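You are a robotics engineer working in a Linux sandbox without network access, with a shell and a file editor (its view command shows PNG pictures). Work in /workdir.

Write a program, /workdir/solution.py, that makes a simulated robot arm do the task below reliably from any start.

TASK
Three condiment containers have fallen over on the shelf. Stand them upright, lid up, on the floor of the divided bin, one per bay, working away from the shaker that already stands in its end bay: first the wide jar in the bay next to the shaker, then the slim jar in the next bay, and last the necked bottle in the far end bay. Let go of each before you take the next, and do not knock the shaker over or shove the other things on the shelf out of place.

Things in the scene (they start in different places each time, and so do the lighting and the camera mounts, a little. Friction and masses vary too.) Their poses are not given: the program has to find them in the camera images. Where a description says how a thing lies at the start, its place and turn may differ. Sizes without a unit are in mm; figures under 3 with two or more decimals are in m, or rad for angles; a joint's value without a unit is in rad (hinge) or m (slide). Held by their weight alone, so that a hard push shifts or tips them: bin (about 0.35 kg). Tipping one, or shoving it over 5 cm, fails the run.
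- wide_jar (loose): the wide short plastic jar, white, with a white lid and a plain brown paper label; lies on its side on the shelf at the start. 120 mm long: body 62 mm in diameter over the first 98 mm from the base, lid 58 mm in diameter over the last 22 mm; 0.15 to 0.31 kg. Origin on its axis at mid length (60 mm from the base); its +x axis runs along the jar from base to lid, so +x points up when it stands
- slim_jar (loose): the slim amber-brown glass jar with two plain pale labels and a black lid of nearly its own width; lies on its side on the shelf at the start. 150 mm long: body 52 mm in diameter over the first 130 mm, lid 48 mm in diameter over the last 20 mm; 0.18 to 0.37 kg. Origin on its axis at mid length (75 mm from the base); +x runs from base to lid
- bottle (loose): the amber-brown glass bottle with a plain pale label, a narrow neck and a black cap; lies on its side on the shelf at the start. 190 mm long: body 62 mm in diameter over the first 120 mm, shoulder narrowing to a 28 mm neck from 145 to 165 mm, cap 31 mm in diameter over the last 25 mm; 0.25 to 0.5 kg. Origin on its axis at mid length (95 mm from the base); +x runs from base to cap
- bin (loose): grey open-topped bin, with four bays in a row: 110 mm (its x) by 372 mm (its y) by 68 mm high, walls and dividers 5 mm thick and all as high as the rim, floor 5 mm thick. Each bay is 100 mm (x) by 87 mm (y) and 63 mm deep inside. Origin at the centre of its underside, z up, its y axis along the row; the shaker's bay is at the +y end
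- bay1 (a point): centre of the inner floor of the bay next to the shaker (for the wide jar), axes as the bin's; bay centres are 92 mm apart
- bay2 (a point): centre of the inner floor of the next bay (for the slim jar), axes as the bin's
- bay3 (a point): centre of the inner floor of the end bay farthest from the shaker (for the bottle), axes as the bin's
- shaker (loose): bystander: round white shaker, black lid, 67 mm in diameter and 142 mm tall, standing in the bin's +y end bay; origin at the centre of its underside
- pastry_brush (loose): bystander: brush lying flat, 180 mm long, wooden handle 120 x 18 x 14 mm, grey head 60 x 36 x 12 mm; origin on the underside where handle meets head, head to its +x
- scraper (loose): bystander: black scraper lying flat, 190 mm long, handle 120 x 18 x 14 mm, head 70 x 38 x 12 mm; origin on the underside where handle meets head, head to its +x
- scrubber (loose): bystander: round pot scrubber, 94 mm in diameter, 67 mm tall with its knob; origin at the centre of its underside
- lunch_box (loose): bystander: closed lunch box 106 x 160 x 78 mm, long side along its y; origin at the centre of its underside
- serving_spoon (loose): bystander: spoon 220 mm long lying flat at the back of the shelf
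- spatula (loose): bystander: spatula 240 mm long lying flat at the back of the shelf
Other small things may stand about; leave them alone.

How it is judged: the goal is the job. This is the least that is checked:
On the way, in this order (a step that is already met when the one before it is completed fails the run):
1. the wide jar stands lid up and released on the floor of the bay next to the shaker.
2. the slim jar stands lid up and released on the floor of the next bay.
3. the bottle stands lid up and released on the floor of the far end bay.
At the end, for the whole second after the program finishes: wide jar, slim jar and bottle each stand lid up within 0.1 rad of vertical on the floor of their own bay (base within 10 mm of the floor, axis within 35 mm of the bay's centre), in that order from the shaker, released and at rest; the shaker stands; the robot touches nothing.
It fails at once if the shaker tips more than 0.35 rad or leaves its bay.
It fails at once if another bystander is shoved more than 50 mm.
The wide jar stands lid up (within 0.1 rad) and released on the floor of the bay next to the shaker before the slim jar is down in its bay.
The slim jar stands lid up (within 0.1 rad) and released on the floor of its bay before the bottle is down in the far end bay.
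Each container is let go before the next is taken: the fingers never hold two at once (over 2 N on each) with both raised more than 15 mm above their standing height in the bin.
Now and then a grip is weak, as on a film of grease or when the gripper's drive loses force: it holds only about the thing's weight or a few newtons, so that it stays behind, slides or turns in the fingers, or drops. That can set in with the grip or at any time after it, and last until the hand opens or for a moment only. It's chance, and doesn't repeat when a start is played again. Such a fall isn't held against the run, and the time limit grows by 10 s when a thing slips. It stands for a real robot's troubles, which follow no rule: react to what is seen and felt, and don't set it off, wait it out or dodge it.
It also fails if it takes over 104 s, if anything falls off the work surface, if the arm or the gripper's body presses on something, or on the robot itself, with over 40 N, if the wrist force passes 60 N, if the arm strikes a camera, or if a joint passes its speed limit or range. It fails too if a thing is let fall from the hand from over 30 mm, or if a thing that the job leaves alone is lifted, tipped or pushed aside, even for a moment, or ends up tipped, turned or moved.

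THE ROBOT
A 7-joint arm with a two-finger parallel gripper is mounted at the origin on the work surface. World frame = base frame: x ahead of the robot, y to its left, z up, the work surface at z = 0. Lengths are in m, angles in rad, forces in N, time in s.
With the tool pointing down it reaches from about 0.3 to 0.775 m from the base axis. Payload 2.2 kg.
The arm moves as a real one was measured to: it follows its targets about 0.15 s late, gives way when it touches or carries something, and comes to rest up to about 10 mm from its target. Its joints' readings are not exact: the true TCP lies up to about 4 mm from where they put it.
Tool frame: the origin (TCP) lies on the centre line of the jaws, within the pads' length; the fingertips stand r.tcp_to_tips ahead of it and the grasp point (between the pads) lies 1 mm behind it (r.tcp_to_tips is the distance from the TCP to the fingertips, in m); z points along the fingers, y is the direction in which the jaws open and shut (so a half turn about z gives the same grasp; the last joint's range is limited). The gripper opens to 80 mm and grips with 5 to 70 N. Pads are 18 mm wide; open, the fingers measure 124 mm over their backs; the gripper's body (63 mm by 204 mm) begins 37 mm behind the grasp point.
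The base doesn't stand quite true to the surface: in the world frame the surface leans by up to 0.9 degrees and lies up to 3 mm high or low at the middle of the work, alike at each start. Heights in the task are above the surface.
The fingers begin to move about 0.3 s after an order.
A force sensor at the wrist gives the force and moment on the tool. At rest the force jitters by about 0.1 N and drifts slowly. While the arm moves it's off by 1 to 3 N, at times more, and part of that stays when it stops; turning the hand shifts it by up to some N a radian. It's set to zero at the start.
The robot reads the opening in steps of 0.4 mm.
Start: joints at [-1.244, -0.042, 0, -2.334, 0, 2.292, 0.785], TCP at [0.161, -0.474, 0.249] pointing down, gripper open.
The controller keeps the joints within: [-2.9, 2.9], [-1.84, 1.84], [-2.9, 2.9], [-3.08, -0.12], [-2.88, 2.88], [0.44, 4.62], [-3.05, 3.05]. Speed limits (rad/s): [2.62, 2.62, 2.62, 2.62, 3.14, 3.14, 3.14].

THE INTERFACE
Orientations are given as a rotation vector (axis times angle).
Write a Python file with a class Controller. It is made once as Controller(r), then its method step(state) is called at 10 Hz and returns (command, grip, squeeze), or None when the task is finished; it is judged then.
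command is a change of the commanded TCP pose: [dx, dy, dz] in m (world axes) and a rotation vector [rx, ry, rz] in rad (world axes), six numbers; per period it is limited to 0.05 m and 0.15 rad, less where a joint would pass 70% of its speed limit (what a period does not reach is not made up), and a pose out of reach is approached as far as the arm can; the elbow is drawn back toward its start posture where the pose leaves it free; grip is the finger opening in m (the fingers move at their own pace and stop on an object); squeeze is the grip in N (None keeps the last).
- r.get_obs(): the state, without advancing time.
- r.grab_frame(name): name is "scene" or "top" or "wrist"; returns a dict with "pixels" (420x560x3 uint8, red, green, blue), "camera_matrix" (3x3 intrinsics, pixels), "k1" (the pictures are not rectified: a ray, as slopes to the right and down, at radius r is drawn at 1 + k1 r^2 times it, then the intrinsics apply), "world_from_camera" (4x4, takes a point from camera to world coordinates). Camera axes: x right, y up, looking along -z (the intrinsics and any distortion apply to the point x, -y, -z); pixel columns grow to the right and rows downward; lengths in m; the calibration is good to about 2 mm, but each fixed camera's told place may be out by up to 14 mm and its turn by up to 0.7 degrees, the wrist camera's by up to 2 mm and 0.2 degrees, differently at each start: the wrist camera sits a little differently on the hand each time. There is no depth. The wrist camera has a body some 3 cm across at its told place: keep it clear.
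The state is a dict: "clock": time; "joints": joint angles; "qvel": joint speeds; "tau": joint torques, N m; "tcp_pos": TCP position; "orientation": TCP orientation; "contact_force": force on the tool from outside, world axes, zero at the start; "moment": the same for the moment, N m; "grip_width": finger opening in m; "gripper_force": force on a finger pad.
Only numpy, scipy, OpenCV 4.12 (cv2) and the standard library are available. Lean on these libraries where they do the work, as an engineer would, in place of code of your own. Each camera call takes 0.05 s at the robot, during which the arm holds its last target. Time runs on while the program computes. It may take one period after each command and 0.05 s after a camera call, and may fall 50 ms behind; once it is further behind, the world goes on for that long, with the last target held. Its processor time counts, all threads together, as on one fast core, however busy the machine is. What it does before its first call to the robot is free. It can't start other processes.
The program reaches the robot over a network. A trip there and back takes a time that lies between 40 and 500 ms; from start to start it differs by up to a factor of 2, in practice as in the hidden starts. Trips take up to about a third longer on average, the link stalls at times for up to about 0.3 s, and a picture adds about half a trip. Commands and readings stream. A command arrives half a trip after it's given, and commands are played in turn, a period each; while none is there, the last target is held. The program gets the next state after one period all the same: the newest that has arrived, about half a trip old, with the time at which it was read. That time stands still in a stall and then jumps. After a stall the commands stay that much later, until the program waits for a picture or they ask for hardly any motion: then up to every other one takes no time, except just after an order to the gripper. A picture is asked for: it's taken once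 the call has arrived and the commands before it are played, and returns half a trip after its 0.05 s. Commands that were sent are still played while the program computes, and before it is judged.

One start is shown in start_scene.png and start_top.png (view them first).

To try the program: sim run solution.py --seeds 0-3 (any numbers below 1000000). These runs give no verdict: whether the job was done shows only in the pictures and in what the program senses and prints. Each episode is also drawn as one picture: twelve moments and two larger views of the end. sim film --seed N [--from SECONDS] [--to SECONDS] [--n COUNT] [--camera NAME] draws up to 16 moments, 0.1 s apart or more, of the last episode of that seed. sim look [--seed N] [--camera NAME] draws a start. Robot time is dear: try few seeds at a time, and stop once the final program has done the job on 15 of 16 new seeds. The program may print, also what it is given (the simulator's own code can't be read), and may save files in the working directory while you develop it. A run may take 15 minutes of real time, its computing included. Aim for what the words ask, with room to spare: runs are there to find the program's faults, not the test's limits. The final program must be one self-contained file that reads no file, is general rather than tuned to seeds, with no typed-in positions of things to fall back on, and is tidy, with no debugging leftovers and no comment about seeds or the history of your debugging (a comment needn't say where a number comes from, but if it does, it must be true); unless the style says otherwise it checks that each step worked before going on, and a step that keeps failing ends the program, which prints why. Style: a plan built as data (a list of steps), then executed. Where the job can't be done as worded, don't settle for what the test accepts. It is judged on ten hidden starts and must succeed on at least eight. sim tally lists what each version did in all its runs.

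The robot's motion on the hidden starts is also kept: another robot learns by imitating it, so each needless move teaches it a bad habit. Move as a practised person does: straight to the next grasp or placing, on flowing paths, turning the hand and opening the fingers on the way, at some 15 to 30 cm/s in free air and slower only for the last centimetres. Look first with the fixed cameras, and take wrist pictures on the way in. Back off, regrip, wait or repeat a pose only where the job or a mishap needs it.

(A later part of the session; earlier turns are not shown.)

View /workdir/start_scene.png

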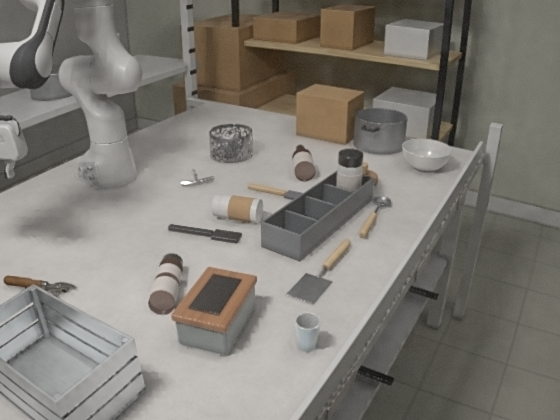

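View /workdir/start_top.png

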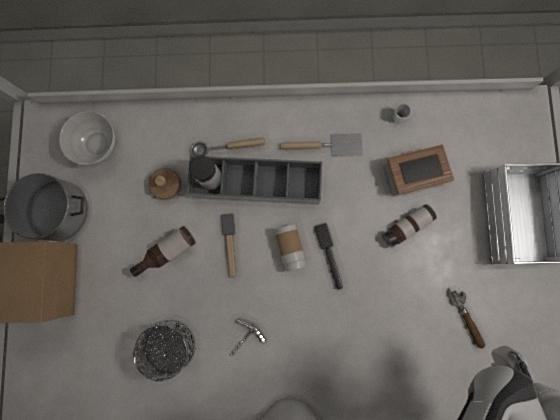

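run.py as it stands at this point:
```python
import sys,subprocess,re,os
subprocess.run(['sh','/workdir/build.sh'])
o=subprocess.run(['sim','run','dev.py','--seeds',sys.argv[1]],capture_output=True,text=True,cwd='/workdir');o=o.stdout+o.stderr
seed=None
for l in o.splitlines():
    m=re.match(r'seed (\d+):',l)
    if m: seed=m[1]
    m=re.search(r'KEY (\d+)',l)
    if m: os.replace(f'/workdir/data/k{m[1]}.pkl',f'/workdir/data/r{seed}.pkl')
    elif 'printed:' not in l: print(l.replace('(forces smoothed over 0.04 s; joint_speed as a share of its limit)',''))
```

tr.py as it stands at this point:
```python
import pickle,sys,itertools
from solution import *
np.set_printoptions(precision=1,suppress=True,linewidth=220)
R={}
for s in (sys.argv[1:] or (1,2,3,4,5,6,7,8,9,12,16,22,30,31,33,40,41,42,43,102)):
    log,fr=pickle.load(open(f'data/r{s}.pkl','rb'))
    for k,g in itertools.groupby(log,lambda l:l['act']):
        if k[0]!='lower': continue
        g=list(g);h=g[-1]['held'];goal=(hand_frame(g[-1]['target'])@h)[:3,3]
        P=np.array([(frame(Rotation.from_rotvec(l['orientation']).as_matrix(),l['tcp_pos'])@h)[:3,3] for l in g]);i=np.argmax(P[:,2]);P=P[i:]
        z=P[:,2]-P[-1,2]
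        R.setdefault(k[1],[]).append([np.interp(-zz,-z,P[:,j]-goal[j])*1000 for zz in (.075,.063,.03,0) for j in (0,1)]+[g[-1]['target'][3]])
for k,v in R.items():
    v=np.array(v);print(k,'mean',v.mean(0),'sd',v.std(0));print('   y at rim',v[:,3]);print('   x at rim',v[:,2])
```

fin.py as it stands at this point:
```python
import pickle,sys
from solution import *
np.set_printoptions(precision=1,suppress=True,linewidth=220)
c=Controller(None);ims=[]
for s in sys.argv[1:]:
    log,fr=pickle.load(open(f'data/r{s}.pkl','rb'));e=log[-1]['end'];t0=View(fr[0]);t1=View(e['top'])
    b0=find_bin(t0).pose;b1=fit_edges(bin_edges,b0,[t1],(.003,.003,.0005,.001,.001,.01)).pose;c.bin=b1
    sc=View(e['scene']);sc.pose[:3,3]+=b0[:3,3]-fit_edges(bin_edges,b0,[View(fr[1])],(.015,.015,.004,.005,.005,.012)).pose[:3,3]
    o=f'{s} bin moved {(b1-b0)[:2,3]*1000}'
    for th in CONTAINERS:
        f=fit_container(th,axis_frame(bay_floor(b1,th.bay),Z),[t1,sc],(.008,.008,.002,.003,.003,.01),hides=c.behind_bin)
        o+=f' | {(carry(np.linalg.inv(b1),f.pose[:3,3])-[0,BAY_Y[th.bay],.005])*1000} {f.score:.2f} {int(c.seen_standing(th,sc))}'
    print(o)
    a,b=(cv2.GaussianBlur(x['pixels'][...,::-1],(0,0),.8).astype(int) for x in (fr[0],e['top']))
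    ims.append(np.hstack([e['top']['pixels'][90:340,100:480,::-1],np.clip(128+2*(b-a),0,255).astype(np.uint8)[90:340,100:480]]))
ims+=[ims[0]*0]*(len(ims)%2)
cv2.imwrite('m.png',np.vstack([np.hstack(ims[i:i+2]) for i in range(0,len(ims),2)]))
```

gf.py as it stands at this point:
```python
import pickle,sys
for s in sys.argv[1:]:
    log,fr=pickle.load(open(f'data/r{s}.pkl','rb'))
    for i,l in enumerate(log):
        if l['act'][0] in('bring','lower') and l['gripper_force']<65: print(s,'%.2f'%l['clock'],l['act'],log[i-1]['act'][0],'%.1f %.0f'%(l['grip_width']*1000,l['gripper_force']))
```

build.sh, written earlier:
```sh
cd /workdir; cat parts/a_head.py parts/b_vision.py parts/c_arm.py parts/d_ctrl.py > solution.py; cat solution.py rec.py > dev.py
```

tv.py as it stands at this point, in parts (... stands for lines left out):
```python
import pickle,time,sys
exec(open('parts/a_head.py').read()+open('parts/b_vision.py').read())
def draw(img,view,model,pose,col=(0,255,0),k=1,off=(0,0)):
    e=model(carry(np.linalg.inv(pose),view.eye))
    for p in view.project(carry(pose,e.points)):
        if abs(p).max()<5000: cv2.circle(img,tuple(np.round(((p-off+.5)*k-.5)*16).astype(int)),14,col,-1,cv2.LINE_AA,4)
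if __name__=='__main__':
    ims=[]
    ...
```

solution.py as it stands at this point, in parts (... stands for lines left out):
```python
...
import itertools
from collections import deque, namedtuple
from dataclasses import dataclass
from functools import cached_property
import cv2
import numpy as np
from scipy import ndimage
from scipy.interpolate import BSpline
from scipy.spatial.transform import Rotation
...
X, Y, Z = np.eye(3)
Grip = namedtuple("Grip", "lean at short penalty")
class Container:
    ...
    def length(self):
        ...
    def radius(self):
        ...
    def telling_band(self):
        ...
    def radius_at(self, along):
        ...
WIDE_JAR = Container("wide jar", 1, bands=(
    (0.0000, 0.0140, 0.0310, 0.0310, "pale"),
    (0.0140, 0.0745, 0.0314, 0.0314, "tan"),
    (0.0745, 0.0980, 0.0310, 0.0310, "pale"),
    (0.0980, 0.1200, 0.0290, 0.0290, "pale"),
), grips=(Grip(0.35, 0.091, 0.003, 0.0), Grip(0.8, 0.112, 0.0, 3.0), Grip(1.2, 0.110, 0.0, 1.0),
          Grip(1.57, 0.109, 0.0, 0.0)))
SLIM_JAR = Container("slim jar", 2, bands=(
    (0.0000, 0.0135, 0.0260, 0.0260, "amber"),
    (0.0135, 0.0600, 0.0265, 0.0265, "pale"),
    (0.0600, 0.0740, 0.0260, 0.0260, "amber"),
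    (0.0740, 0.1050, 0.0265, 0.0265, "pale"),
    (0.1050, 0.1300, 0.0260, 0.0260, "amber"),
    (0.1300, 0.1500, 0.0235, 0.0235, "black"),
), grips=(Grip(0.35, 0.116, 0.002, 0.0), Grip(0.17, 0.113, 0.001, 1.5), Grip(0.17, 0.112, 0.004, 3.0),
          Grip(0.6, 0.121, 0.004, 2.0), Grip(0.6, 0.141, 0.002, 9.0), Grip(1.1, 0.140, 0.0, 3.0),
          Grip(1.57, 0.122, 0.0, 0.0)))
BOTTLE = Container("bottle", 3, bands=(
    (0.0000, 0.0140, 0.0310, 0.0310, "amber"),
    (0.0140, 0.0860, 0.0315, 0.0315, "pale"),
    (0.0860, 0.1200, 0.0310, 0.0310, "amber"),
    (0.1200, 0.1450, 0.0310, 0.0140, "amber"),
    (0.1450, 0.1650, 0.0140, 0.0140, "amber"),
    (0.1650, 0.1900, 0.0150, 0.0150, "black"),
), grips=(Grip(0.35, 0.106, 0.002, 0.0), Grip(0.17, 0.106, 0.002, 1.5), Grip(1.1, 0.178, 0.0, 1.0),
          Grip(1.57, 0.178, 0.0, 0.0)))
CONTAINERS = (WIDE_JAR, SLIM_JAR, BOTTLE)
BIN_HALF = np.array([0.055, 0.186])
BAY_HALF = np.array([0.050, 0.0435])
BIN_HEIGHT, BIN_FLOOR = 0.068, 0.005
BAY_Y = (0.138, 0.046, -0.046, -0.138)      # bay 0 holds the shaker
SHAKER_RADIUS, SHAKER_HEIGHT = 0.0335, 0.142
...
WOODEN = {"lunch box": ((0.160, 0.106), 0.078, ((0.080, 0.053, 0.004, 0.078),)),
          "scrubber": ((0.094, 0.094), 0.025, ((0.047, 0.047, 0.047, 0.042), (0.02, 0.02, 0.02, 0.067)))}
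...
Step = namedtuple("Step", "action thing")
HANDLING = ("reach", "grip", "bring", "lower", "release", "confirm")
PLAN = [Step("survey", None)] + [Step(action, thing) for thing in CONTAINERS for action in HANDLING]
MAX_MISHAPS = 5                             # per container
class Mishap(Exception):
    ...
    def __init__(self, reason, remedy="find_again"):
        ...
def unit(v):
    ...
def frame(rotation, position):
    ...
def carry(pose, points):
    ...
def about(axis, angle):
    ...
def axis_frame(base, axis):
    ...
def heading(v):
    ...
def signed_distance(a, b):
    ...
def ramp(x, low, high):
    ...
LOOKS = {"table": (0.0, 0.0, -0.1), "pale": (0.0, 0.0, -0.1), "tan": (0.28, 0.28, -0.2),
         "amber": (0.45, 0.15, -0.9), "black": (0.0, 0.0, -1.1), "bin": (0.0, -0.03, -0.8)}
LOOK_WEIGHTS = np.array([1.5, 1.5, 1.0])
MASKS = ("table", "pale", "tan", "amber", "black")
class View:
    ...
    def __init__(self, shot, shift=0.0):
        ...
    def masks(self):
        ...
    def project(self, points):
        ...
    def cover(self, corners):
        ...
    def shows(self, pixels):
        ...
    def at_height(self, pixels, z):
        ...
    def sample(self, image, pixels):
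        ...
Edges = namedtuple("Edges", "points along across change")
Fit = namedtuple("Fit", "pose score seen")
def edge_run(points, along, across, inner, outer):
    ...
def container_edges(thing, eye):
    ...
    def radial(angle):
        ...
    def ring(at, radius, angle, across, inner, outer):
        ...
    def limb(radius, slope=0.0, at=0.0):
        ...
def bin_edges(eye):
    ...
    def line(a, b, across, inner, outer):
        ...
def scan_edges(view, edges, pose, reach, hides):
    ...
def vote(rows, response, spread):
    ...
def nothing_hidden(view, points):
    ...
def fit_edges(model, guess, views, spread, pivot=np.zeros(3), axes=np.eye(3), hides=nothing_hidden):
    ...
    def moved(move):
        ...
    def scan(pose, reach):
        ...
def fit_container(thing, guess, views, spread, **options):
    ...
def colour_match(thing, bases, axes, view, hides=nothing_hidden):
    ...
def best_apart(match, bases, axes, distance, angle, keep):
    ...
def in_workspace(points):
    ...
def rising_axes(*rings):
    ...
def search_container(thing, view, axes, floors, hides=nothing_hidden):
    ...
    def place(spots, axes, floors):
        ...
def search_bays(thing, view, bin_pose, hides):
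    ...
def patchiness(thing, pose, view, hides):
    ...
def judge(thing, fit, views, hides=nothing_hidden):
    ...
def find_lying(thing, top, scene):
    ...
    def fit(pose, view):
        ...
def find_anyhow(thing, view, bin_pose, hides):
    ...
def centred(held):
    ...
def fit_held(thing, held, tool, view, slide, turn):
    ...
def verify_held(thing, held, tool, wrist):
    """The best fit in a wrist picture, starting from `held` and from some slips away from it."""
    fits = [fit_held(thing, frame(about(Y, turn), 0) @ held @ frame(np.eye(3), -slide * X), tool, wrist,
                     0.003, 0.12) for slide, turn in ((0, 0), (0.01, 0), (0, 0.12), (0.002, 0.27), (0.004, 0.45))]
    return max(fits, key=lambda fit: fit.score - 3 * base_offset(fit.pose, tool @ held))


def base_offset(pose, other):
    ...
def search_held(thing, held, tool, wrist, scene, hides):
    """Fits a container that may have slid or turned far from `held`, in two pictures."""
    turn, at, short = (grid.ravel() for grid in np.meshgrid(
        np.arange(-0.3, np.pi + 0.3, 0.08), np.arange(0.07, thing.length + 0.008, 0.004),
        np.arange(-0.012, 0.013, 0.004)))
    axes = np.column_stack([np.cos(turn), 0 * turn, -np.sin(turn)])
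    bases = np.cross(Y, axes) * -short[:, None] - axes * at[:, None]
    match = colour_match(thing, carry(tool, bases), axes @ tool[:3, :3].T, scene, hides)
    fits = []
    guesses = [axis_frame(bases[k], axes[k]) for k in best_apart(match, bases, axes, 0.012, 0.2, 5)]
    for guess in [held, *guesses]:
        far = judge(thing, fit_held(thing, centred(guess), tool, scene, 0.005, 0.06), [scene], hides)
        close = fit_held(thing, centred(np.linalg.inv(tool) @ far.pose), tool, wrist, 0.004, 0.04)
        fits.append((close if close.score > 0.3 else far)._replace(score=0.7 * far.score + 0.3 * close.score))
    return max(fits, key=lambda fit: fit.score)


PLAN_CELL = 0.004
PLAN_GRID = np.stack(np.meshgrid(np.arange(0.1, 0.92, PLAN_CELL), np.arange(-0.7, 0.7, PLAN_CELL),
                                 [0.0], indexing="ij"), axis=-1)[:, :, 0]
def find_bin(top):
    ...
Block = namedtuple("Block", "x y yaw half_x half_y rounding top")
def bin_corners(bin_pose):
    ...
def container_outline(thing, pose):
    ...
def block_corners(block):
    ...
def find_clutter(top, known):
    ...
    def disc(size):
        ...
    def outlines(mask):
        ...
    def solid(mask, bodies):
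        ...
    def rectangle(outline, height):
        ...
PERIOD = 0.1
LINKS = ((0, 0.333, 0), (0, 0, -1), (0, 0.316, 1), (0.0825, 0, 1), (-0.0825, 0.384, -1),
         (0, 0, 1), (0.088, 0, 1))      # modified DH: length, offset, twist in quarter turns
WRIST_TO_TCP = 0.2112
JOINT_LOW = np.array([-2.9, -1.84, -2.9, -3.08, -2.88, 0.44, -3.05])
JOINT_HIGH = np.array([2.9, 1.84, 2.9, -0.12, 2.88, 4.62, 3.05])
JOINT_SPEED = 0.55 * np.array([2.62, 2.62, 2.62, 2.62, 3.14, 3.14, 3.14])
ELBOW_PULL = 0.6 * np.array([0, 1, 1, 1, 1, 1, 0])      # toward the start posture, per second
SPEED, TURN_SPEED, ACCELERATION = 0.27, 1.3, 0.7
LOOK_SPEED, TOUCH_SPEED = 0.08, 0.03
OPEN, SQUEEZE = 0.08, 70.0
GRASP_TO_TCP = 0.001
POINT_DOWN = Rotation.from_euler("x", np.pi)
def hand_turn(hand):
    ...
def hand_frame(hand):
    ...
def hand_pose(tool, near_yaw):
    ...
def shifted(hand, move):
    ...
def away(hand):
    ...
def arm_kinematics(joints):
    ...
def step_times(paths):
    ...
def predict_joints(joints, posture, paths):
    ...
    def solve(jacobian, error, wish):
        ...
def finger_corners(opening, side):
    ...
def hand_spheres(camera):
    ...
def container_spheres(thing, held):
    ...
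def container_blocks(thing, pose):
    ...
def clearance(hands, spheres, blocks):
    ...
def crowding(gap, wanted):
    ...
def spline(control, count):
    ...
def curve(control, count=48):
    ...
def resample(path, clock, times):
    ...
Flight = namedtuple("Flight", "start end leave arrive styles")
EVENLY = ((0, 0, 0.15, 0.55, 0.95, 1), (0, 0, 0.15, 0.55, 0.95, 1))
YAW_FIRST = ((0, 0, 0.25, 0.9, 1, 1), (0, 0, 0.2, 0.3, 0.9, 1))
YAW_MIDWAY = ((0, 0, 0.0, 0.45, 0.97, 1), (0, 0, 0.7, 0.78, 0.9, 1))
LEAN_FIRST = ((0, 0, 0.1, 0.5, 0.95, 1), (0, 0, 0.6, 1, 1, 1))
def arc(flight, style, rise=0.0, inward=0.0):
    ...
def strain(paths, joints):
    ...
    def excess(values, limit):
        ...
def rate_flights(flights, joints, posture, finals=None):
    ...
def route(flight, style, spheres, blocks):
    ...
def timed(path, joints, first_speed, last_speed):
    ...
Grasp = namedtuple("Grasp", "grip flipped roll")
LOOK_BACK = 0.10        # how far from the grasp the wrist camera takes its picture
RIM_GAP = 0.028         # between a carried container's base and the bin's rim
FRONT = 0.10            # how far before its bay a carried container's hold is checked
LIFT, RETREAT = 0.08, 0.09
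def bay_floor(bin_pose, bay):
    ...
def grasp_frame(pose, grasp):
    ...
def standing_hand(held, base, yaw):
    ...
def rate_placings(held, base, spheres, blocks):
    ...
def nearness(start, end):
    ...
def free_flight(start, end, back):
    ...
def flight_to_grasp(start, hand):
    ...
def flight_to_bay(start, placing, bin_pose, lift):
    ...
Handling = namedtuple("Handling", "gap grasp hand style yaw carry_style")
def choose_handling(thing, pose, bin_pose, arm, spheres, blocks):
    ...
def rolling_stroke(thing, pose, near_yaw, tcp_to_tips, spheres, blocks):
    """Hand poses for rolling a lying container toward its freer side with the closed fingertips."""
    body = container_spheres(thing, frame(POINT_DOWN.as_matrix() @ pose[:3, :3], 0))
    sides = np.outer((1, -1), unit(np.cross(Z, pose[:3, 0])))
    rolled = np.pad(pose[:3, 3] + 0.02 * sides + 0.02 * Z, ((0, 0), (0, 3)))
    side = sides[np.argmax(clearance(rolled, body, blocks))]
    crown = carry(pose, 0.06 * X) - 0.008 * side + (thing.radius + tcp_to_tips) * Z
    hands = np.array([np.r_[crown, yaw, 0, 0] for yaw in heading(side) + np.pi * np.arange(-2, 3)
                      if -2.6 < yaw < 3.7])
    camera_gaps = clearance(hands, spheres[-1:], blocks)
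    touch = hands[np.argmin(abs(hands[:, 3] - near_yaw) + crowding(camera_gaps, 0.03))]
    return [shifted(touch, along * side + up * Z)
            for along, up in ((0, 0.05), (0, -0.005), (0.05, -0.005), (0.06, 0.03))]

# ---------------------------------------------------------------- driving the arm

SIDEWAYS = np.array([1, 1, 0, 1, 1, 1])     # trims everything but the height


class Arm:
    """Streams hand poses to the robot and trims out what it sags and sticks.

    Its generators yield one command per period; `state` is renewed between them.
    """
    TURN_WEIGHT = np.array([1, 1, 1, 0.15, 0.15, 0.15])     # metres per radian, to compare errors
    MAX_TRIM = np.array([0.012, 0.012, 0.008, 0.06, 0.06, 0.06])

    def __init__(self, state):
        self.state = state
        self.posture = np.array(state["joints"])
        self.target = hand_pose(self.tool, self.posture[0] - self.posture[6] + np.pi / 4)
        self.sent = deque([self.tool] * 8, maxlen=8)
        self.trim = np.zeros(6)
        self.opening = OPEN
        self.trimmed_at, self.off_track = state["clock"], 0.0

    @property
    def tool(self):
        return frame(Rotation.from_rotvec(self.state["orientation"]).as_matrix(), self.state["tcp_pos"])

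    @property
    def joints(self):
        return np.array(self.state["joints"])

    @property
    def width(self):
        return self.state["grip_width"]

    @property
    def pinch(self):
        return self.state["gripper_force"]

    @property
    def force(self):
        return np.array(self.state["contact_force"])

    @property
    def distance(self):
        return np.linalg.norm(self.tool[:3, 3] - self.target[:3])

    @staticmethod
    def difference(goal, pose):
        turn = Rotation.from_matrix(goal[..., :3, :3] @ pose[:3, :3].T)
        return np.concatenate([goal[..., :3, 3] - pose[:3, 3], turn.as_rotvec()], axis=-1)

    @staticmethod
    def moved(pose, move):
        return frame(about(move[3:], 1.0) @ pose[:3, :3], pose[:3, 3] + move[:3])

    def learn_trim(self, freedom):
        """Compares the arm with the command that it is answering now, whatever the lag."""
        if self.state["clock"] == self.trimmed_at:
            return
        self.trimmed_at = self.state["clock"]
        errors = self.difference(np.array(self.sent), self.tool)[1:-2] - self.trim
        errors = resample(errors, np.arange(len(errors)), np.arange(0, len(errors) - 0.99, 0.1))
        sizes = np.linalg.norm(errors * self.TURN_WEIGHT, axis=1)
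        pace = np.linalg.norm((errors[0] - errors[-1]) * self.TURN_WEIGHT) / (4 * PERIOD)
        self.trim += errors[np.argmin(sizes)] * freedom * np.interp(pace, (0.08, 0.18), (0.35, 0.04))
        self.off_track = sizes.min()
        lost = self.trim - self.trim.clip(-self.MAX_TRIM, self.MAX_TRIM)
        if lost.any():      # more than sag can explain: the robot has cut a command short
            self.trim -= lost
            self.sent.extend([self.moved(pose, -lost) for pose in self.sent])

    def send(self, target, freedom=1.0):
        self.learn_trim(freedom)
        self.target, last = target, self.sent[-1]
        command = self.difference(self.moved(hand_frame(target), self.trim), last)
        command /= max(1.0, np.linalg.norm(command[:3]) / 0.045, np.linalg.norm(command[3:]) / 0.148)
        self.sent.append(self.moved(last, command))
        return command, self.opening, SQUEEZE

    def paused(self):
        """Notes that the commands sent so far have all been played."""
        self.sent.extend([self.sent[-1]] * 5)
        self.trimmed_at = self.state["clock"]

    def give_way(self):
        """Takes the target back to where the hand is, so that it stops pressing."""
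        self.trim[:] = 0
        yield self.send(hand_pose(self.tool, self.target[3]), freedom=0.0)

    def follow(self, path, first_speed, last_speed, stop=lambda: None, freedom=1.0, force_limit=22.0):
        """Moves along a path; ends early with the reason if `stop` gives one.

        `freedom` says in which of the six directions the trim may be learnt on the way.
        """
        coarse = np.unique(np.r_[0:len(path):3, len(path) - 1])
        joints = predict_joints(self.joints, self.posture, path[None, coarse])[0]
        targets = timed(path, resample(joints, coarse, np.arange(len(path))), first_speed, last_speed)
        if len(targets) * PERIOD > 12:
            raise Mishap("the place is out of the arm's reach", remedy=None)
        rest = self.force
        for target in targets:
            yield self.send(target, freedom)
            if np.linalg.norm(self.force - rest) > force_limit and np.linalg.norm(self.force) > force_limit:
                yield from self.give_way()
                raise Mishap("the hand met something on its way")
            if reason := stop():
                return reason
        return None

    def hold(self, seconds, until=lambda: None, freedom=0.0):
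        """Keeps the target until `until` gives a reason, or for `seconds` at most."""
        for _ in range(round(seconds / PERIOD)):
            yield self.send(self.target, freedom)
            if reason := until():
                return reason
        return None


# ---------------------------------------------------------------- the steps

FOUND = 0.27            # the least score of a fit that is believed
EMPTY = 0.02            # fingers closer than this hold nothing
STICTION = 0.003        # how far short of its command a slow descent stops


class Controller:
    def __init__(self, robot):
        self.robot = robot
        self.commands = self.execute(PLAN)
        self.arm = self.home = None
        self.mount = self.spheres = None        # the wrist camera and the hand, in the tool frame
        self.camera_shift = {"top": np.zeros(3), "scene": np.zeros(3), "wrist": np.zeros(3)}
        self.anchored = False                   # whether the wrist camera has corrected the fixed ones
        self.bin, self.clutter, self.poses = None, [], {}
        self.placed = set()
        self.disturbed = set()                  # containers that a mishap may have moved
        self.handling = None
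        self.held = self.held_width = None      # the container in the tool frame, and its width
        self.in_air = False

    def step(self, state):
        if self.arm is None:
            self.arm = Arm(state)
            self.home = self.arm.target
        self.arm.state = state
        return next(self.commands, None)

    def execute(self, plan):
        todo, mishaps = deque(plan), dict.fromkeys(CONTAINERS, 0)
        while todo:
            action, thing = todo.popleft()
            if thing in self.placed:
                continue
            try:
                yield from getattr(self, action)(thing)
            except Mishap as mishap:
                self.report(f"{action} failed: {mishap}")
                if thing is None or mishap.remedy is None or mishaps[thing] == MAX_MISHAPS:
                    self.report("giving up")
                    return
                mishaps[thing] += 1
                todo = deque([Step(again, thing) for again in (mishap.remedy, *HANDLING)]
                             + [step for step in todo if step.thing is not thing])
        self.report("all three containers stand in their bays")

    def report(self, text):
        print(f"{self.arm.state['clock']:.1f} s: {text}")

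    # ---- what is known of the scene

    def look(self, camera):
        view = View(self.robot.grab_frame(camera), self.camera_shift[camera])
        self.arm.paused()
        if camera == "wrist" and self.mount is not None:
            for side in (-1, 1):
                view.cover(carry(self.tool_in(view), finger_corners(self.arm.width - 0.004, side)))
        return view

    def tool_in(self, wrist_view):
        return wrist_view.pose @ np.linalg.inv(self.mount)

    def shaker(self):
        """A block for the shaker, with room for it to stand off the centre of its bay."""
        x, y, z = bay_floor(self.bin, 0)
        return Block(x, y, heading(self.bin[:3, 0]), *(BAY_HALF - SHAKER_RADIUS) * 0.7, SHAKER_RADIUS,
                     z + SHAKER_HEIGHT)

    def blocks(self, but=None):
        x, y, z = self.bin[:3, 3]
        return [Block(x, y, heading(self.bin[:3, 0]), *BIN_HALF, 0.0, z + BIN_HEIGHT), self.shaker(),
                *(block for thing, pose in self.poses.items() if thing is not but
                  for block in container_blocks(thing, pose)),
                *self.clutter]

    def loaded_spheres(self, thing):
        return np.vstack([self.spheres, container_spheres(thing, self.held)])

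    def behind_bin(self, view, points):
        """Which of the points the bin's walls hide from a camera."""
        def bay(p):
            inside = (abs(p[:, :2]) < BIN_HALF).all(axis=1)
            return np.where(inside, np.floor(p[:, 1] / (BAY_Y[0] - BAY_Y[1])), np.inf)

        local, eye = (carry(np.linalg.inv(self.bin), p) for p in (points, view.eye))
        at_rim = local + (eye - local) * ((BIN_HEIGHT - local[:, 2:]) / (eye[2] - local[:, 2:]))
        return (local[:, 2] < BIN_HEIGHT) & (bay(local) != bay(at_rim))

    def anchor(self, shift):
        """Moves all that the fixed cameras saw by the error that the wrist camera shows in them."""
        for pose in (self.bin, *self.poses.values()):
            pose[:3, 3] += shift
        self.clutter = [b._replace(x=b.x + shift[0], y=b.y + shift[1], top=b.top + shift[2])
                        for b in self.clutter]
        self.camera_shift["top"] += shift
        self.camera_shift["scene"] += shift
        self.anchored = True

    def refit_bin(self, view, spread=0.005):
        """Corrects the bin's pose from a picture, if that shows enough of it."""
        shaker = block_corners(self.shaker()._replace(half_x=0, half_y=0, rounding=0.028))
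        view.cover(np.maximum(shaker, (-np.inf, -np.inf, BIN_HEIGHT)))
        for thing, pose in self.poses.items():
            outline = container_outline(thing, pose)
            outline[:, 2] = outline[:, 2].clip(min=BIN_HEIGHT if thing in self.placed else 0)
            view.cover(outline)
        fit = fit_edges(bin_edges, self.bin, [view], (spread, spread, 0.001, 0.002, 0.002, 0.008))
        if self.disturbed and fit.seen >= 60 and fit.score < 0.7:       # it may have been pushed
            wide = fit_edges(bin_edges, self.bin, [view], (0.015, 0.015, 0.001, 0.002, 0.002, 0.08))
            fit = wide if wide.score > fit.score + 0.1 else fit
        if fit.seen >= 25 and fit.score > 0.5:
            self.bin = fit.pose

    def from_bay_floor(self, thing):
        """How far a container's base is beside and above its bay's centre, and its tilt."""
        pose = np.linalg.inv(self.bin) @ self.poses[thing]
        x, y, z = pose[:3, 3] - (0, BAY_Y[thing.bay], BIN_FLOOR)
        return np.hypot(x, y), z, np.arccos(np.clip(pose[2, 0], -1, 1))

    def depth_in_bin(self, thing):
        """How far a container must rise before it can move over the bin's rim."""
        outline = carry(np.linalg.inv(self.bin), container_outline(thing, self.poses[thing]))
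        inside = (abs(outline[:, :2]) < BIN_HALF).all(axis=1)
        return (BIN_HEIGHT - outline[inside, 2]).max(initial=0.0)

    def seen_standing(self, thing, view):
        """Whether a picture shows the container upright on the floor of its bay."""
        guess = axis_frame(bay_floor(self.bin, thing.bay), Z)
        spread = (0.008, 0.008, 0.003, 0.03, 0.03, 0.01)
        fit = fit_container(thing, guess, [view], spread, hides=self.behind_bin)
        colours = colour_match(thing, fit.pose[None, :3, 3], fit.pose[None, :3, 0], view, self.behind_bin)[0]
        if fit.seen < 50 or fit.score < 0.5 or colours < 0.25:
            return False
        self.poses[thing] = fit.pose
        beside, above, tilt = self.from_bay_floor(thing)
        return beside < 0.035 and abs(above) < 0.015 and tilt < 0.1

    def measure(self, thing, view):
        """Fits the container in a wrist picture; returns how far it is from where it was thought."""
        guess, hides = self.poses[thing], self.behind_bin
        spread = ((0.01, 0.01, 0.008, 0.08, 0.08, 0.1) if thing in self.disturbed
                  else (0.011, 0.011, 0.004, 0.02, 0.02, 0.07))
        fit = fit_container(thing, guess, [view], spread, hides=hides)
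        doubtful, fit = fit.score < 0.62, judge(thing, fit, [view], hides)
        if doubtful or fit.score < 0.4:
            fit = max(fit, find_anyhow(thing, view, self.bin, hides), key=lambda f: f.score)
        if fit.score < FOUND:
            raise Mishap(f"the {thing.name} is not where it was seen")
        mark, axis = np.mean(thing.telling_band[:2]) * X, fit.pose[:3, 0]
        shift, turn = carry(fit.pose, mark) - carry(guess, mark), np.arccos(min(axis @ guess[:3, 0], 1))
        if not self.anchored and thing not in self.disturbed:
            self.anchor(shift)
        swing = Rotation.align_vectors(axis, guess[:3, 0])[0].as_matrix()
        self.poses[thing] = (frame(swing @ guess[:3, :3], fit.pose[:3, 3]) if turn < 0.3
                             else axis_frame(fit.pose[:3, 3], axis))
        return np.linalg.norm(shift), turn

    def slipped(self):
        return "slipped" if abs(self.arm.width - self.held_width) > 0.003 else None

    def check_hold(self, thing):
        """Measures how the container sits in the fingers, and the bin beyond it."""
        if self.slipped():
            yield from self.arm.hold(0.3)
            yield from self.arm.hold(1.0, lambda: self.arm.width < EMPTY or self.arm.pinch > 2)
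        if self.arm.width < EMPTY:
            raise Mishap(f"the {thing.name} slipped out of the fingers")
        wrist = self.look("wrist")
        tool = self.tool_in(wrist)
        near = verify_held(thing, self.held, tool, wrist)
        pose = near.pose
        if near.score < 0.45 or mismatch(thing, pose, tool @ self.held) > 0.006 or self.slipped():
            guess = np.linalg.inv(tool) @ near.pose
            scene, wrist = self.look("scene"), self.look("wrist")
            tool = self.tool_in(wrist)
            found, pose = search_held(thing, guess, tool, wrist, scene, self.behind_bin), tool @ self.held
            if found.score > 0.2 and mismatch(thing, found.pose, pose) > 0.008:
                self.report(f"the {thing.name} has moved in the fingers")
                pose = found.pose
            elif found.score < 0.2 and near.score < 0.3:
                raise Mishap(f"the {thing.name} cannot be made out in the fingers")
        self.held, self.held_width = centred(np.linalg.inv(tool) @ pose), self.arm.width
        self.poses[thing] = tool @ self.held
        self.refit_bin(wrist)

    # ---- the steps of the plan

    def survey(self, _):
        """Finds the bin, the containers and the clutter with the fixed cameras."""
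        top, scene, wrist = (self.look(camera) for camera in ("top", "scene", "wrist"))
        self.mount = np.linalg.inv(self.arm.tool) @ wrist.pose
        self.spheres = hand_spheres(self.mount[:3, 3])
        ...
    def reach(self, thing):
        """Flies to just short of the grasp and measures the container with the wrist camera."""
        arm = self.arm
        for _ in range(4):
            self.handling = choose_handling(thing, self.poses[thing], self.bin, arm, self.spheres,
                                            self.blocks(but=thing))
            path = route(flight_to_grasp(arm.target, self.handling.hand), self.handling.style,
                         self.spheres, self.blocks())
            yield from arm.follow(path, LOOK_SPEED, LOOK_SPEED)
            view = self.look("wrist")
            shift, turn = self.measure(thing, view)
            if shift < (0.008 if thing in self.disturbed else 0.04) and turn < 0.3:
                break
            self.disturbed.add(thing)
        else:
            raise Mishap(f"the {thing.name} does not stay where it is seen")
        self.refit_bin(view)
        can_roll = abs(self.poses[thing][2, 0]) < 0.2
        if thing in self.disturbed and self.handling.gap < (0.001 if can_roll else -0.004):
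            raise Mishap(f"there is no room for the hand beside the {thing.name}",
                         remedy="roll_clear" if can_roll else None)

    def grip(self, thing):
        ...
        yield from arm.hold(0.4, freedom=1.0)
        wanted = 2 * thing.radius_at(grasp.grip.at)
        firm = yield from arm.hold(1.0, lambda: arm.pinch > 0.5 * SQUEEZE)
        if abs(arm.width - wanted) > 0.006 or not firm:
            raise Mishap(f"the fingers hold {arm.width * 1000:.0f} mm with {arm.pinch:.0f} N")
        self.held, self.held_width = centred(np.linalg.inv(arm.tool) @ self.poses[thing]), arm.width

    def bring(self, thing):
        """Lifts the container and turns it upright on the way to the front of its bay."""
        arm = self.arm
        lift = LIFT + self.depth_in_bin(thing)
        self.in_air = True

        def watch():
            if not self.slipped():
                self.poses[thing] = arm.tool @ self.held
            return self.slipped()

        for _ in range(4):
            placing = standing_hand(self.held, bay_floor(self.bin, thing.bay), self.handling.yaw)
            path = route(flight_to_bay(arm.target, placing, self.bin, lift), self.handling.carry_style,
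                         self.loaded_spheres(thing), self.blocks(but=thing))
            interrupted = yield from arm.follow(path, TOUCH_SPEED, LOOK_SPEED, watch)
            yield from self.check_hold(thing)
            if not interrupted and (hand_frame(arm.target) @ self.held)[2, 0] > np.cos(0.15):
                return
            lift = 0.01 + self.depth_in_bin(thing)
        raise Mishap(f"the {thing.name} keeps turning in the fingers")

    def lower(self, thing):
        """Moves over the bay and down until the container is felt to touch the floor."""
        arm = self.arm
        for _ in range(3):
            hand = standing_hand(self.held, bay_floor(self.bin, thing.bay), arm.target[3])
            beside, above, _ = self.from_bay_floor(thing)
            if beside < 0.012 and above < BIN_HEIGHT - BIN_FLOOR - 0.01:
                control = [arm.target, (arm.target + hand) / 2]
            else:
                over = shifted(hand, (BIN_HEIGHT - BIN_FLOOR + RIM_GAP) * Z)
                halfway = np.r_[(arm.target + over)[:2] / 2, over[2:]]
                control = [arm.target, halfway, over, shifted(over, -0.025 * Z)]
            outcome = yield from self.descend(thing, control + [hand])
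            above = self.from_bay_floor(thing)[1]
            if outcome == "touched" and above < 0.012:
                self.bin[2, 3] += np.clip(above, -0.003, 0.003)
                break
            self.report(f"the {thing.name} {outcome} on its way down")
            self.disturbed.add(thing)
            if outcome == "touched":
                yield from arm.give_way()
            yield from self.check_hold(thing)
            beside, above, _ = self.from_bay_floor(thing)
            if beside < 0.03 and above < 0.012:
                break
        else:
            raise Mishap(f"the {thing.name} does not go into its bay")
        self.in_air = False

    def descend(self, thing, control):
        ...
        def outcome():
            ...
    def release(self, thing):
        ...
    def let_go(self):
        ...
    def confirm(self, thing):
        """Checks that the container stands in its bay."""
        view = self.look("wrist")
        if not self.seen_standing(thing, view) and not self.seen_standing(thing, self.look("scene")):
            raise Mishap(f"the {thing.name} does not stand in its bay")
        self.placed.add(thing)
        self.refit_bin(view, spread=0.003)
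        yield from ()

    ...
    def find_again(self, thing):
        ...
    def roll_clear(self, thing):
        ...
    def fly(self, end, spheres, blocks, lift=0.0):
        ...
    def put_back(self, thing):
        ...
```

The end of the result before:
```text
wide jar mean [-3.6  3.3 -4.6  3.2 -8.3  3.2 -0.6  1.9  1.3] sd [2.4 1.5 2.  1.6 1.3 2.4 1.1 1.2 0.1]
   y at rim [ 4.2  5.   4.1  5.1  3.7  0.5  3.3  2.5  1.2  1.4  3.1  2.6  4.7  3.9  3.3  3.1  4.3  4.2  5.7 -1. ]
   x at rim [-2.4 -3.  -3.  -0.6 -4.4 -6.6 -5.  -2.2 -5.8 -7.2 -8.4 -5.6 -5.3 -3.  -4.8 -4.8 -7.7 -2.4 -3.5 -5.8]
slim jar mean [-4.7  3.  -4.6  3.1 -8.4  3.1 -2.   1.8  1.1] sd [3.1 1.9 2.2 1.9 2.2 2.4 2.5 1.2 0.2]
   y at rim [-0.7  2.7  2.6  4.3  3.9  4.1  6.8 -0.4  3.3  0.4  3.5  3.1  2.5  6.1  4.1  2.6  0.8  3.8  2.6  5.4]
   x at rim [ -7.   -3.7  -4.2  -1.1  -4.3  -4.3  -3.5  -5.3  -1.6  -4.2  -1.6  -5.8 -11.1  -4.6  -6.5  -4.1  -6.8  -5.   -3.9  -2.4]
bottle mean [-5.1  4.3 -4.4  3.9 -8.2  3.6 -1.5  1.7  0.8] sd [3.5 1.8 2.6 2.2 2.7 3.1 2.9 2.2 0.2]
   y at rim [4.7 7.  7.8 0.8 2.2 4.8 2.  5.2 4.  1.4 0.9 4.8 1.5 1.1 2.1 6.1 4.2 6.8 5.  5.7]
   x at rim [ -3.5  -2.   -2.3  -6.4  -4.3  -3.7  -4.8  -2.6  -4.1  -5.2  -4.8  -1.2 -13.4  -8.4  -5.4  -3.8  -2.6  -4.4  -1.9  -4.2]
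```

```bash
cd /workdir && cat > tr2.py <<'E'
import pickle,sys,itertools
from solution import *
np.set_printoptions(precision=1,suppress=True,linewidth=220)
R={}
for s in (1,2,3,4,5,6,7,8,9,12,16,22,30,31,33,40,41,42,43,102):
    log,fr=pickle.load(open(f'data/r{s}.pkl','rb'))
    for k,g in itertools.groupby(log,lambda l:l['act']):
        if k[0]!='lower': continue
        g=list(g);goal=hand_frame(g[-1]['target'])
        E=np.array([Arm.difference(goal,frame(Rotation.from_rotvec(l['orientation']).as_matrix(),l['tcp_pos'])) for l in g]);Tm=np.array([l['trim'] for l in g])
        i=np.argmin(E[:,2]);z=E[-1,2]-E[:,2];j=i+np.argmax(z[i:]<.066)
        R.setdefault(k[1],[]).append(np.array([Tm[0],Tm[j-4],E[j],Tm[j-4]+E[j],Tm[-4]+E[-1]])*1000)
for k,v in R.items():
    v=np.array(v)[...,[0,1,3,4,5]]
    for n,i in zip(('trim0','trim@rim','err@rim','need@rim','need@end'),range(5)): print(k,n.ljust(9),v[:,i].mean(0),v[:,i].std(0))
E
python3 tr2.py
```

```text
wide jar trim0     [-1.4  4.1 -0.6 -7.4  6.4] [ 1.6  4.6 12.5  7.2 11.9]
wide jar trim@rim  [ 2.8  2.5 30.1 -5.6 -1.1] [ 1.3  1.7 11.2  5.   8.4]
wide jar err@rim   [  5.3  -1.3 -19.4  -2.    9.3] [1.8 2.  9.5 4.7 9. ]
wide jar need@rim  [ 8.1  1.3 10.7 -7.6  8.2] [ 1.8  0.8 10.3  5.2 10.7]
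wide jar need@end  [  6.9   0.7  -6.3 -18.8   3.7] [1.3 1.  7.7 3.  7.1]
slim jar trim0     [-0.9  2.6 -7.1 -3.6  3.7] [ 1.9  3.8 11.9  8.1 16.3]
slim jar trim@rim  [  3.4   0.4  24.2 -11.1  -3.9] [ 1.2  1.8 10.9  7.2  7.1]
slim jar err@rim   [  5.5  -1.2 -16.7   0.9   2.1] [ 1.7  1.6 11.3 11.4 10.3]
slim jar need@rim  [  8.9  -0.9   7.6 -10.2  -1.8] [ 1.5  1.5  7.8  6.5 11.5]
slim jar need@end  [  8.3  -0.5  -7.7 -21.3  -0.2] [2.1 1.2 7.3 5.4 9.8]
bottle trim0     [-0.4  3.4  0.6 -7.1 15.1] [ 1.5  3.2 12.1  5.9  7. ]
bottle trim@rim  [  3.6  -0.7  22.3 -19.3  -4.9] [ 1.6  2.  12.1  7.9  5.8]
bottle err@rim   [  5.6  -2.  -15.8   6.2  -3.3] [ 1.9  1.7 10.6  9.3  6.7]
bottle need@rim  [  9.2  -2.7   6.5 -13.1  -8.2] [1.5 1.  8.5 8.6 9.9]
bottle need@end  [  8.7  -2.3  -7.5 -21.9  -6.5] [ 2.   1.1  6.7  5.9 12.2]
```

```bash
cd /workdir && python3 - <<'E'
def sub(p,pairs):
    s=open(p).read()
    for a,b in pairs:
        assert s.count(a)==1,(p,a,s.count(a)); s=s.replace(a,b)
    open(p,'w').write(s)
sub('parts/b_vision.py',[('''    fits = [fit_held(thing, frame(about(Y, turn), 0) @ held @ frame(np.eye(3), -slide * X), tool, wrist,
                     0.003, 0.12) for slide, turn in ((0, 0), (0.01, 0), (0, 0.12), (0.002, 0.27), (0.004, 0.45))]
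''','''    guesses = [frame(about(Y, turn), 0) @ held @ frame(np.eye(3), -slide * X)
               for slide, turn in ((0, 0), (0.01, 0), (0, 0.12), (0.002, 0.27), (0.004, 0.45))]
    fits = [fit_held(thing, guess, tool, wrist, 0.003, 0.12) for guess in guesses]
'''),('wrist, 0.004, 0.04)','wrist, 0.004, 0.06)')])
p='parts/d_ctrl.py';s=open(p).read()
a=s.index('    def check_hold');b=s.index('    # ---- the steps of the plan')
s=s[:a]+'''    def check_hold(self, thing):
        """Measures how the container sits in the fingers; returns the wrist picture."""
        arm = self.arm
        if self.slipped():
            yield from arm.hold(0.3)
            yield from arm.hold(1.0, lambda: arm.width < EMPTY or arm.pinch > 2)
        if arm.width < EMPTY:
            raise Mishap(f"the {thing.name} slipped out of the fingers")
        wrist = self.look("wrist")
        tool = self.tool_in(wrist)
        fit = verify_held(thing, self.held, tool, wrist)
        held = np.linalg.inv(tool) @ fit.pose
        if fit.score < 0.42 or base_offset(held, self.held) > 0.012 or self.slipped():
            scene, wrist = self.look("scene"), self.look("wrist")
            tool = self.tool_in(wrist)
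            found = search_held(thing, held, tool, wrist, scene, self.behind_bin)
            if found.score > 0.2:
                held = np.linalg.inv(tool) @ found.pose
            elif fit.score < 0.3:
                raise Mishap(f"the {thing.name} cannot be made out in the fingers")
        if (offset := base_offset(held, self.held)) > 0.012:
            self.report(f"the {thing.name} has moved in the fingers, by {offset * 1000:.0f} mm at its base")
        self.held, self.held_width = centred(held), arm.width
        self.poses[thing] = tool @ self.held
        return wrist

'''+s[b:]
open(p,'w').write(s)
sub(p,[
('def refit_bin(self, view, spread=0.005):','def refit_bin(self, view):'),
('(spread, spread, 0.001, 0.002, 0.002, 0.008)','(0.005, 0.005, 0.001, 0.002, 0.002, 0.008)'),
('fit.seen >= 25 and','fit.seen >= 20 and'),
('''        self.refit_bin(view)
        can_roll''','''        can_roll'''),
('''            view = self.look("wrist")
            shift, turn = self.measure(thing, view)
''','''            shift, turn = self.measure(thing, self.look("wrist"))
'''),
('''        view = self.look("wrist")
        if not self.seen_standing(thing, view) and not self.seen_standing(thing, self.look("scene")):
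''','''        if not any(self.seen_standing(thing, self.look(camera)) for camera in ("wrist", "scene")):
'''),
('''        self.refit_bin(view, spread=0.003)
''',''),
('''    def bring(self, thing):
        """Lifts the container and turns it upright on the way to the front of its bay."""
        arm = self.arm
        lift = LIFT + self.depth_in_bin(thing)
''','''    def bring(self, thing, lift=LIFT):
        """Lifts the container, turns it upright on the way to the front of its bay, and looks there."""
        arm = self.arm
'''),
('''            path = route(flight_to_bay(arm.target, placing, self.bin, lift), self.handling.carry_style,
                         self.loaded_spheres(thing), self.blocks(but=thing))
''','''            flight = flight_to_bay(arm.target, placing, self.bin, lift + self.depth_in_bin(thing))
            path = route(flight, self.handling.carry_style, self.loaded_spheres(thing), self.blocks(but=thing))
'''.replace('''            path = route(flight, self.handling.carry_style, self.loaded_spheres(thing), self.blocks(but=thing))
''','''            path = route(flight, self.handling.carry_style, self.loaded_spheres(thing),
                         self.blocks(but=thing))
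''')),
('''            yield from self.check_hold(thing)
            if not interrupted and (hand_frame(arm.target) @ self.held)[2, 0] > np.cos(0.15):
                return
            lift = 0.01 + self.depth_in_bin(thing)
''','''            view = yield from self.check_hold(thing)
            if not interrupted and (hand_frame(arm.target) @ self.held)[2, 0] > np.cos(0.25):
                self.refit_bin(view)
                return
            lift = 0.01
'''),
('''            beside, above, _ = self.from_bay_floor(thing)
            if beside < 0.012 and above < BIN_HEIGHT - BIN_FLOOR - 0.01:
''','''            if self.depth_in_bin(thing) > 0.015:
'''),
('''            if beside < 0.03 and above < 0.012:
                break
''','''            if beside < 0.03 and above < 0.012:
                break
            if beside > 0.02 or self.depth_in_bin(thing) < 0.015:
                yield from self.bring(thing, lift=0.03)
'''),
('''        self.trim += errors[np.argmin(sizes)] * freedom * np.interp(pace, (0.08, 0.18), (0.35, 0.04))
''','''        error = errors[np.argmin(sizes)]
        error[3:] -= 0.7 * error[3:].clip(-0.04, 0.04)      # a small lag in turning is mostly stiction
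        self.trim += error * freedom * np.interp(pace, (0.08, 0.18), (0.35, 0.04))
'''),
])
E
sh build.sh; python3 -m pyflakes solution.py; awk 'length>110{print FILENAME":"FNR": "length}' parts/*.py
cat > th8.py <<'E'
import pickle
from solution import *
T={c.name:c for c in CONTAINERS}
for s in (3,8,30,34,42,102):
    log,fr=pickle.load(open(f'data/r{s}.pkl','rb'))
    l=log[0];mount=np.linalg.inv(frame(Rotation.from_rotvec(l['orientation']).as_matrix(),l['tcp_pos']))@fr[2]['world_from_camera']
    for i,f in enumerate(fr):
        if i>2 and f['act'][0]=='bring' and f['name']=='scene':
            th=T[f['act'][1]];h=f['held'];c=Controller(None);c.bin=f['bin']
            def W(f):
                v=View(f);tool=v.pose@np.linalg.inv(mount)
                for side in (-1,1): v.cover(carry(tool,finger_corners(f['width']-.004,side)))
                return v,tool
            v,tool=W(fr[i-1]);n=verify_held(th,h,tool,v);g=np.linalg.inv(tool)@n.pose
            wrist,tool=W(fr[i+1]);o=search_held(th,g,tool,wrist,View(f,f['shift']['scene']),c.behind_bin)
            print(s,th.name,'%.2f'%n.score,((np.linalg.inv(h)@g)[:3,3]*1000).round(),'-> %.2f'%o.score,((np.linalg.inv(tool@h)@o.pose)[:3,3]*1000).round())
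E
python3 th8.py; sed -n '/    def bring/,/    def descend/p' solution.py
```

```text
3 slim jar 0.80 [-0.  1.  3.] -> 0.54 [-1.  0.  1.]
8 wide jar 0.52 [-0. -1. 23.] -> 0.31 [ 0. -1. -8.]
30 slim jar 0.87 [ 9.  0. 48.] -> 0.56 [ 9.  0. 47.]
30 bottle 0.64 [13.  1. 48.] -> 0.58 [12.  1. 46.]
34 bottle 0.70 [-4. -1. -1.] -> 0.41 [ 3. -0.  6.]
42 bottle 0.62 [-0. -1. 21.] -> 0.48 [ 5. -0. 27.]
102 bottle 0.77 [-5. -0.  4.] -> 0.53 [-5. -0.  4.]
    def bring(self, thing, lift=LIFT):
        """Lifts the container, turns it upright on the way to the front of its bay, and looks there."""
        arm = self.arm
        self.in_air = True

        def watch():
            if not self.slipped():
                self.poses[thing] = arm.tool @ self.held
            return self.slipped()

        for _ in range(4):
            placing = standing_hand(self.held, bay_floor(self.bin, thing.bay), self.handling.yaw)
            flight = flight_to_bay(arm.target, placing, self.bin, lift + self.depth_in_bin(thing))
            path = route(flight, self.handling.carry_style, self.loaded_spheres(thing),
                         self.blocks(but=thing))
            interrupted = yield from arm.follow(path, TOUCH_SPEED, LOOK_SPEED, watch)
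            view = yield from self.check_hold(thing)
            if not interrupted and (hand_frame(arm.target) @ self.held)[2, 0] > np.cos(0.25):
                self.refit_bin(view)
                return
            lift = 0.01
        raise Mishap(f"the {thing.name} keeps turning in the fingers")

    def lower(self, thing):
        """Moves over the bay and down until the container is felt to touch the floor."""
        arm = self.arm
        for _ in range(3):
            hand = standing_hand(self.held, bay_floor(self.bin, thing.bay), arm.target[3])
            if self.depth_in_bin(thing) > 0.015:
                control = [arm.target, (arm.target + hand) / 2]
            else:
                over = shifted(hand, (BIN_HEIGHT - BIN_FLOOR + RIM_GAP) * Z)
                halfway = np.r_[(arm.target + over)[:2] / 2, over[2:]]
                control = [arm.target, halfway, over, shifted(over, -0.025 * Z)]
            outcome = yield from self.descend(thing, control + [hand])
            above = self.from_bay_floor(thing)[1]
            if outcome == "touched" and above < 0.012:
                self.bin[2, 3] += np.clip(above, -0.003, 0.003)
                break
            self.report(f"the {thing.name} {outcome} on its way down")
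            self.disturbed.add(thing)
            if outcome == "touched":
                yield from arm.give_way()
            yield from self.check_hold(thing)
            beside, above, _ = self.from_bay_floor(thing)
            if beside < 0.03 and above < 0.012:
                break
            if beside > 0.02 or self.depth_in_bin(thing) < 0.015:
                yield from self.bring(thing, lift=0.03)
        else:
            raise Mishap(f"the {thing.name} does not go into its bay")
        self.in_air = False

    def descend(self, thing, control):
```

```bash
cd /workdir && python3 - <<'E'
p='parts/d_ctrl.py';s=open(p).read()
a='''            if found.score > 0.2:
                held = np.linalg.inv(tool) @ found.pose
            elif fit.score < 0.3:
'''
assert a in s
s=s.replace(a,'''            if found.score > 0.2 and (fit.score < 0.42 or base_offset(found.pose, tool @ held) > 0.012):
                held = np.linalg.inv(tool) @ found.pose
            elif fit.score < 0.3:
''')
open(p,'w').write(s)
E
python3 run.py 102,44,45; python3 tr.py 102 44 45; python3 summ.py 102 44 45 | grep -E "grasp|==|room|bring"; python3 fin.py 102 44 45; python3 gf.py 102 44 45
```

```text
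seed 102: ran (35.68 s, 0.35 s of it while the program computed)
  peaks : {'wrist_N': 5.95, 'joint_speed': 0.55}
      plan wide jar gap 24.7 (0.35, 0.091, 0.003, 0.0) (0, 0) [ 0.54 -0.31  0.03  2.64  0.    0.35] yaw 1.4
      plan slim jar gap 13.8 (0.17, 0.113, 0.001, 1.5) (0, 0) [ 0.53  0.31  0.03 -1.09  0.    0.17] yaw 1.4
      plan bottle gap 17.5 (0.35, 0.106, 0.002, 0.0) (0, 0.1) [ 0.44 -0.01  0.03  1.78  0.1   0.35] yaw 1.0
    33.5 s: all three containers stand in their bays
seed 44: ran (33.14 s, 0.38 s of it while the program computed)
  peaks : {'wrist_N': 5.27, 'joint_speed': 0.55}
      plan wide jar gap 24.7 (0.35, 0.091, 0.003, 0.0) (0, 0) [ 0.46 -0.37  0.03 -2.33  0.    0.35] yaw 1.2
      plan slim jar gap 20.2 (0.35, 0.116, 0.002, 0.0) (0, 0) [ 0.45  0.37  0.03  2.14 -0.    0.35] yaw 1.0
    18.9 s: the slim jar has moved in the fingers, by 19 mm at its base
      plan bottle gap 19.7 (0.35, 0.106, 0.002, 0.0) (0, 0.1) [0.43 0.01 0.03 1.54 0.1  0.35] yaw 0.8
    31.1 s: all three containers stand in their bays
seed 45: ran (33.86 s, 0.38 s of it while the program computed)
  peaks : {'wrist_N': 6.36, 'joint_speed': 0.55}
      plan wide jar gap 24.8 (0.35, 0.091, 0.003, 0.0) (0, 0) [ 0.51 -0.33  0.03 -1.73 -0.    0.35] yaw 1.2
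      plan slim jar gap 15.7 (0.17, 0.113, 0.001, 1.5) (0, -0.1) [ 0.42 -0.03  0.03  2.88 -0.1   0.17] yaw 1.2
      plan bottle gap 25.1 (0.35, 0.106, 0.002, 0.0) (0, 0) [0.52 0.35 0.03 0.86 0.   0.35] yaw 1.2
    31.9 s: all three containers stand in their bays
seed 44 drawn, picture: /workdir/pics/film_62_44.png
seed 45 drawn, picture: /workdir/pics/film_62_45.png
seed 102 drawn, picture: /workdir/pics/film_62_102.png
3 run
wide jar mean [-6.  -0.9 -6.4 -2.  -8.4 -2.7  0.3  0.3  1.3] sd [0.2 0.9 0.7 0.3 0.6 0.4 1.3 1.4 0.1]
   y at rim [-2.3 -1.6 -2. ]
   x at rim [-5.4 -6.9 -7. ]
slim jar mean [-6.   3.4 -4.9  3.7 -8.9  3.7 -4.6  2.9  1.2] sd [3.3 2.8 1.5 2.6 1.9 2.4 2.6 0.5 0.2]
   y at rim [4.5 6.4 0.3]
   x at rim [-3.  -6.6 -5. ]
bottle mean [-3.6  4.4 -2.7  4.1 -6.6  3.9 -1.5  2.7  1. ] sd [0.5 0.6 0.7 0.6 0.5 0.5 1.5 0.5 0.2]
   y at rim [4.8 3.5 4.1]
   x at rim [-2.1 -2.2 -3.7]
== seed 102
 6.5 grasp wide e [-3.1  1.6  0.4] [-0.3 -0.4 -0.1] dF [-0.4 -0.9 -0.2] w 62.0 | place [ 1.2 -3.3 -3. ] tilt 0.008 dFz 8.6
 17.7 grasp slim e [-1.4 -1.6 -0.3] [-0.4 -0.5  0.4] dF [-0.5 -0.1 -0. ] w 60.1 | place [ 0.4  3.6 -0.9] tilt 0.022 dFz 7.2
 28.6 grasp bott e [-2.9  0.5 -0.7] [ 0.3  0.1 -0.4] dF [ 0.2 -0.1  1.5] w 69.9 | place [ 1.6  2.6 -0.2] tilt 0.018 dFz 6.9
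  room 0.56 trim max [ 8.   9.5  6.6 23.9 21.4 16.1]
   8.8 bring w: bin 0.66/0.66/165[-0.  -4.  -2.7]z1.2
   21.2 bring w: bin 0.66/0.66/98[ 0.2  0.2 -2.6]z1.2
   30.6 bring w: bin 0.83/0.83/91[-0. -0. -1.]z2.9
== seed 44
 4.8 grasp wide e [-2.1  0.6 -0.3] [-0.1 -0.4 -0.3] dF [-0.4  1.1  0.7] w 65.8 | place [ 1.9  2.3 -2.8] tilt 0.022 dFz 7.5
 16.7 grasp slim e [-2.8 -1.6 -0.4] [0.7 0.9 0.9] dF [ 0.3 -0.   0.2] w 56.7 | place [-3.1  3.1 -0.8] tilt 0.017 dFz 8.0
 26.2 grasp bott e [-1.1 -0.  -0.8] [-0.1 -0.1  0.1] dF [ 0.1 -2.5  1. ] w 65.8 | place [ 3.5  2.3 -0.4] tilt 0.021 dFz 6.4
  room 0.59 trim max [ 8.5  7.2  4.  18.6 20.1 19.1]
   8.6 bring w: bin 0.47/0.47/201[ 1.9  1.7 -3.9]z0.2
   18.9 bring w:
   18.9 bring s:
   18.9 bring w: slim 0.39/0.61/143 bin 0.63/0.63/75[-3.2 -0.5 -2.8]z1.3
   28.2 bring w: bin 0.53/0.53/120[ 0.  -0.  -0.8]z3.3
== seed 45
 4.8 grasp wide e [-0.7  0.9  0.3] [-0.2 -0.6  0.4] dF [-1.2 -0.2  1.8] w 64.3 | place [ 1.5 -2.3 -3. ] tilt 0.019 dFz 6.5
 16.3 grasp slim e [-2.7  0.2  0.1] [-0.2 -0.3 -0.5] dF [0.  0.5 0.1] w 55.2 | place [-2.   1.  -0.6] tilt 0.016 dFz 6.8
 26.5 grasp bott e [-1.9  0.6  0.7] [ 1.   0.1 -0.2] dF [-0.5 -0.2  0.4] w 65.8 | place [ 1.4  2.3 -0.2] tilt 0.019 dFz 4.3
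  room 0.26 trim max [ 7.8  6.3  3.2 22.  20.9 14.2]
   8.2 bring w: bin 0.62/0.62/174[-0.6 -4.1 -1.3]z1.3
   18.6 bring w: bin 0.62/0.62/65[-3.3 -1.4 -2.8]z-0.3
   29.0 bring w: bin 0.59/0.59/95[ 0.   0.  -0.3]z2.2
102 bin moved [-0.  -0.4] | [ 6.3 -5.9  1.8] 0.46 0 | [8.3 2.5 4.5] 0.60 1 | [ 8.2 -7.7  4. ] 0.63 1
44 bin moved [ 0.2 -0.3] | [ 4.7 -2.8  1.7] 0.51 0 | [0.8 0.6 4.7] 0.50 1 | [ 8.4 -2.4  2.7] 0.56 1
45 bin moved [1.  0.2] | [  3.6 -11.    1.8] 0.51 1 | [ 0.3 -0.6  5.1] 0.50 1 | [6.2 1.2 3.7] 0.55 1
45 5.11 ('bring', 'wide jar') bring 60.9 16
45 5.19 ('bring', 'wide jar') bring 60.9 15
```

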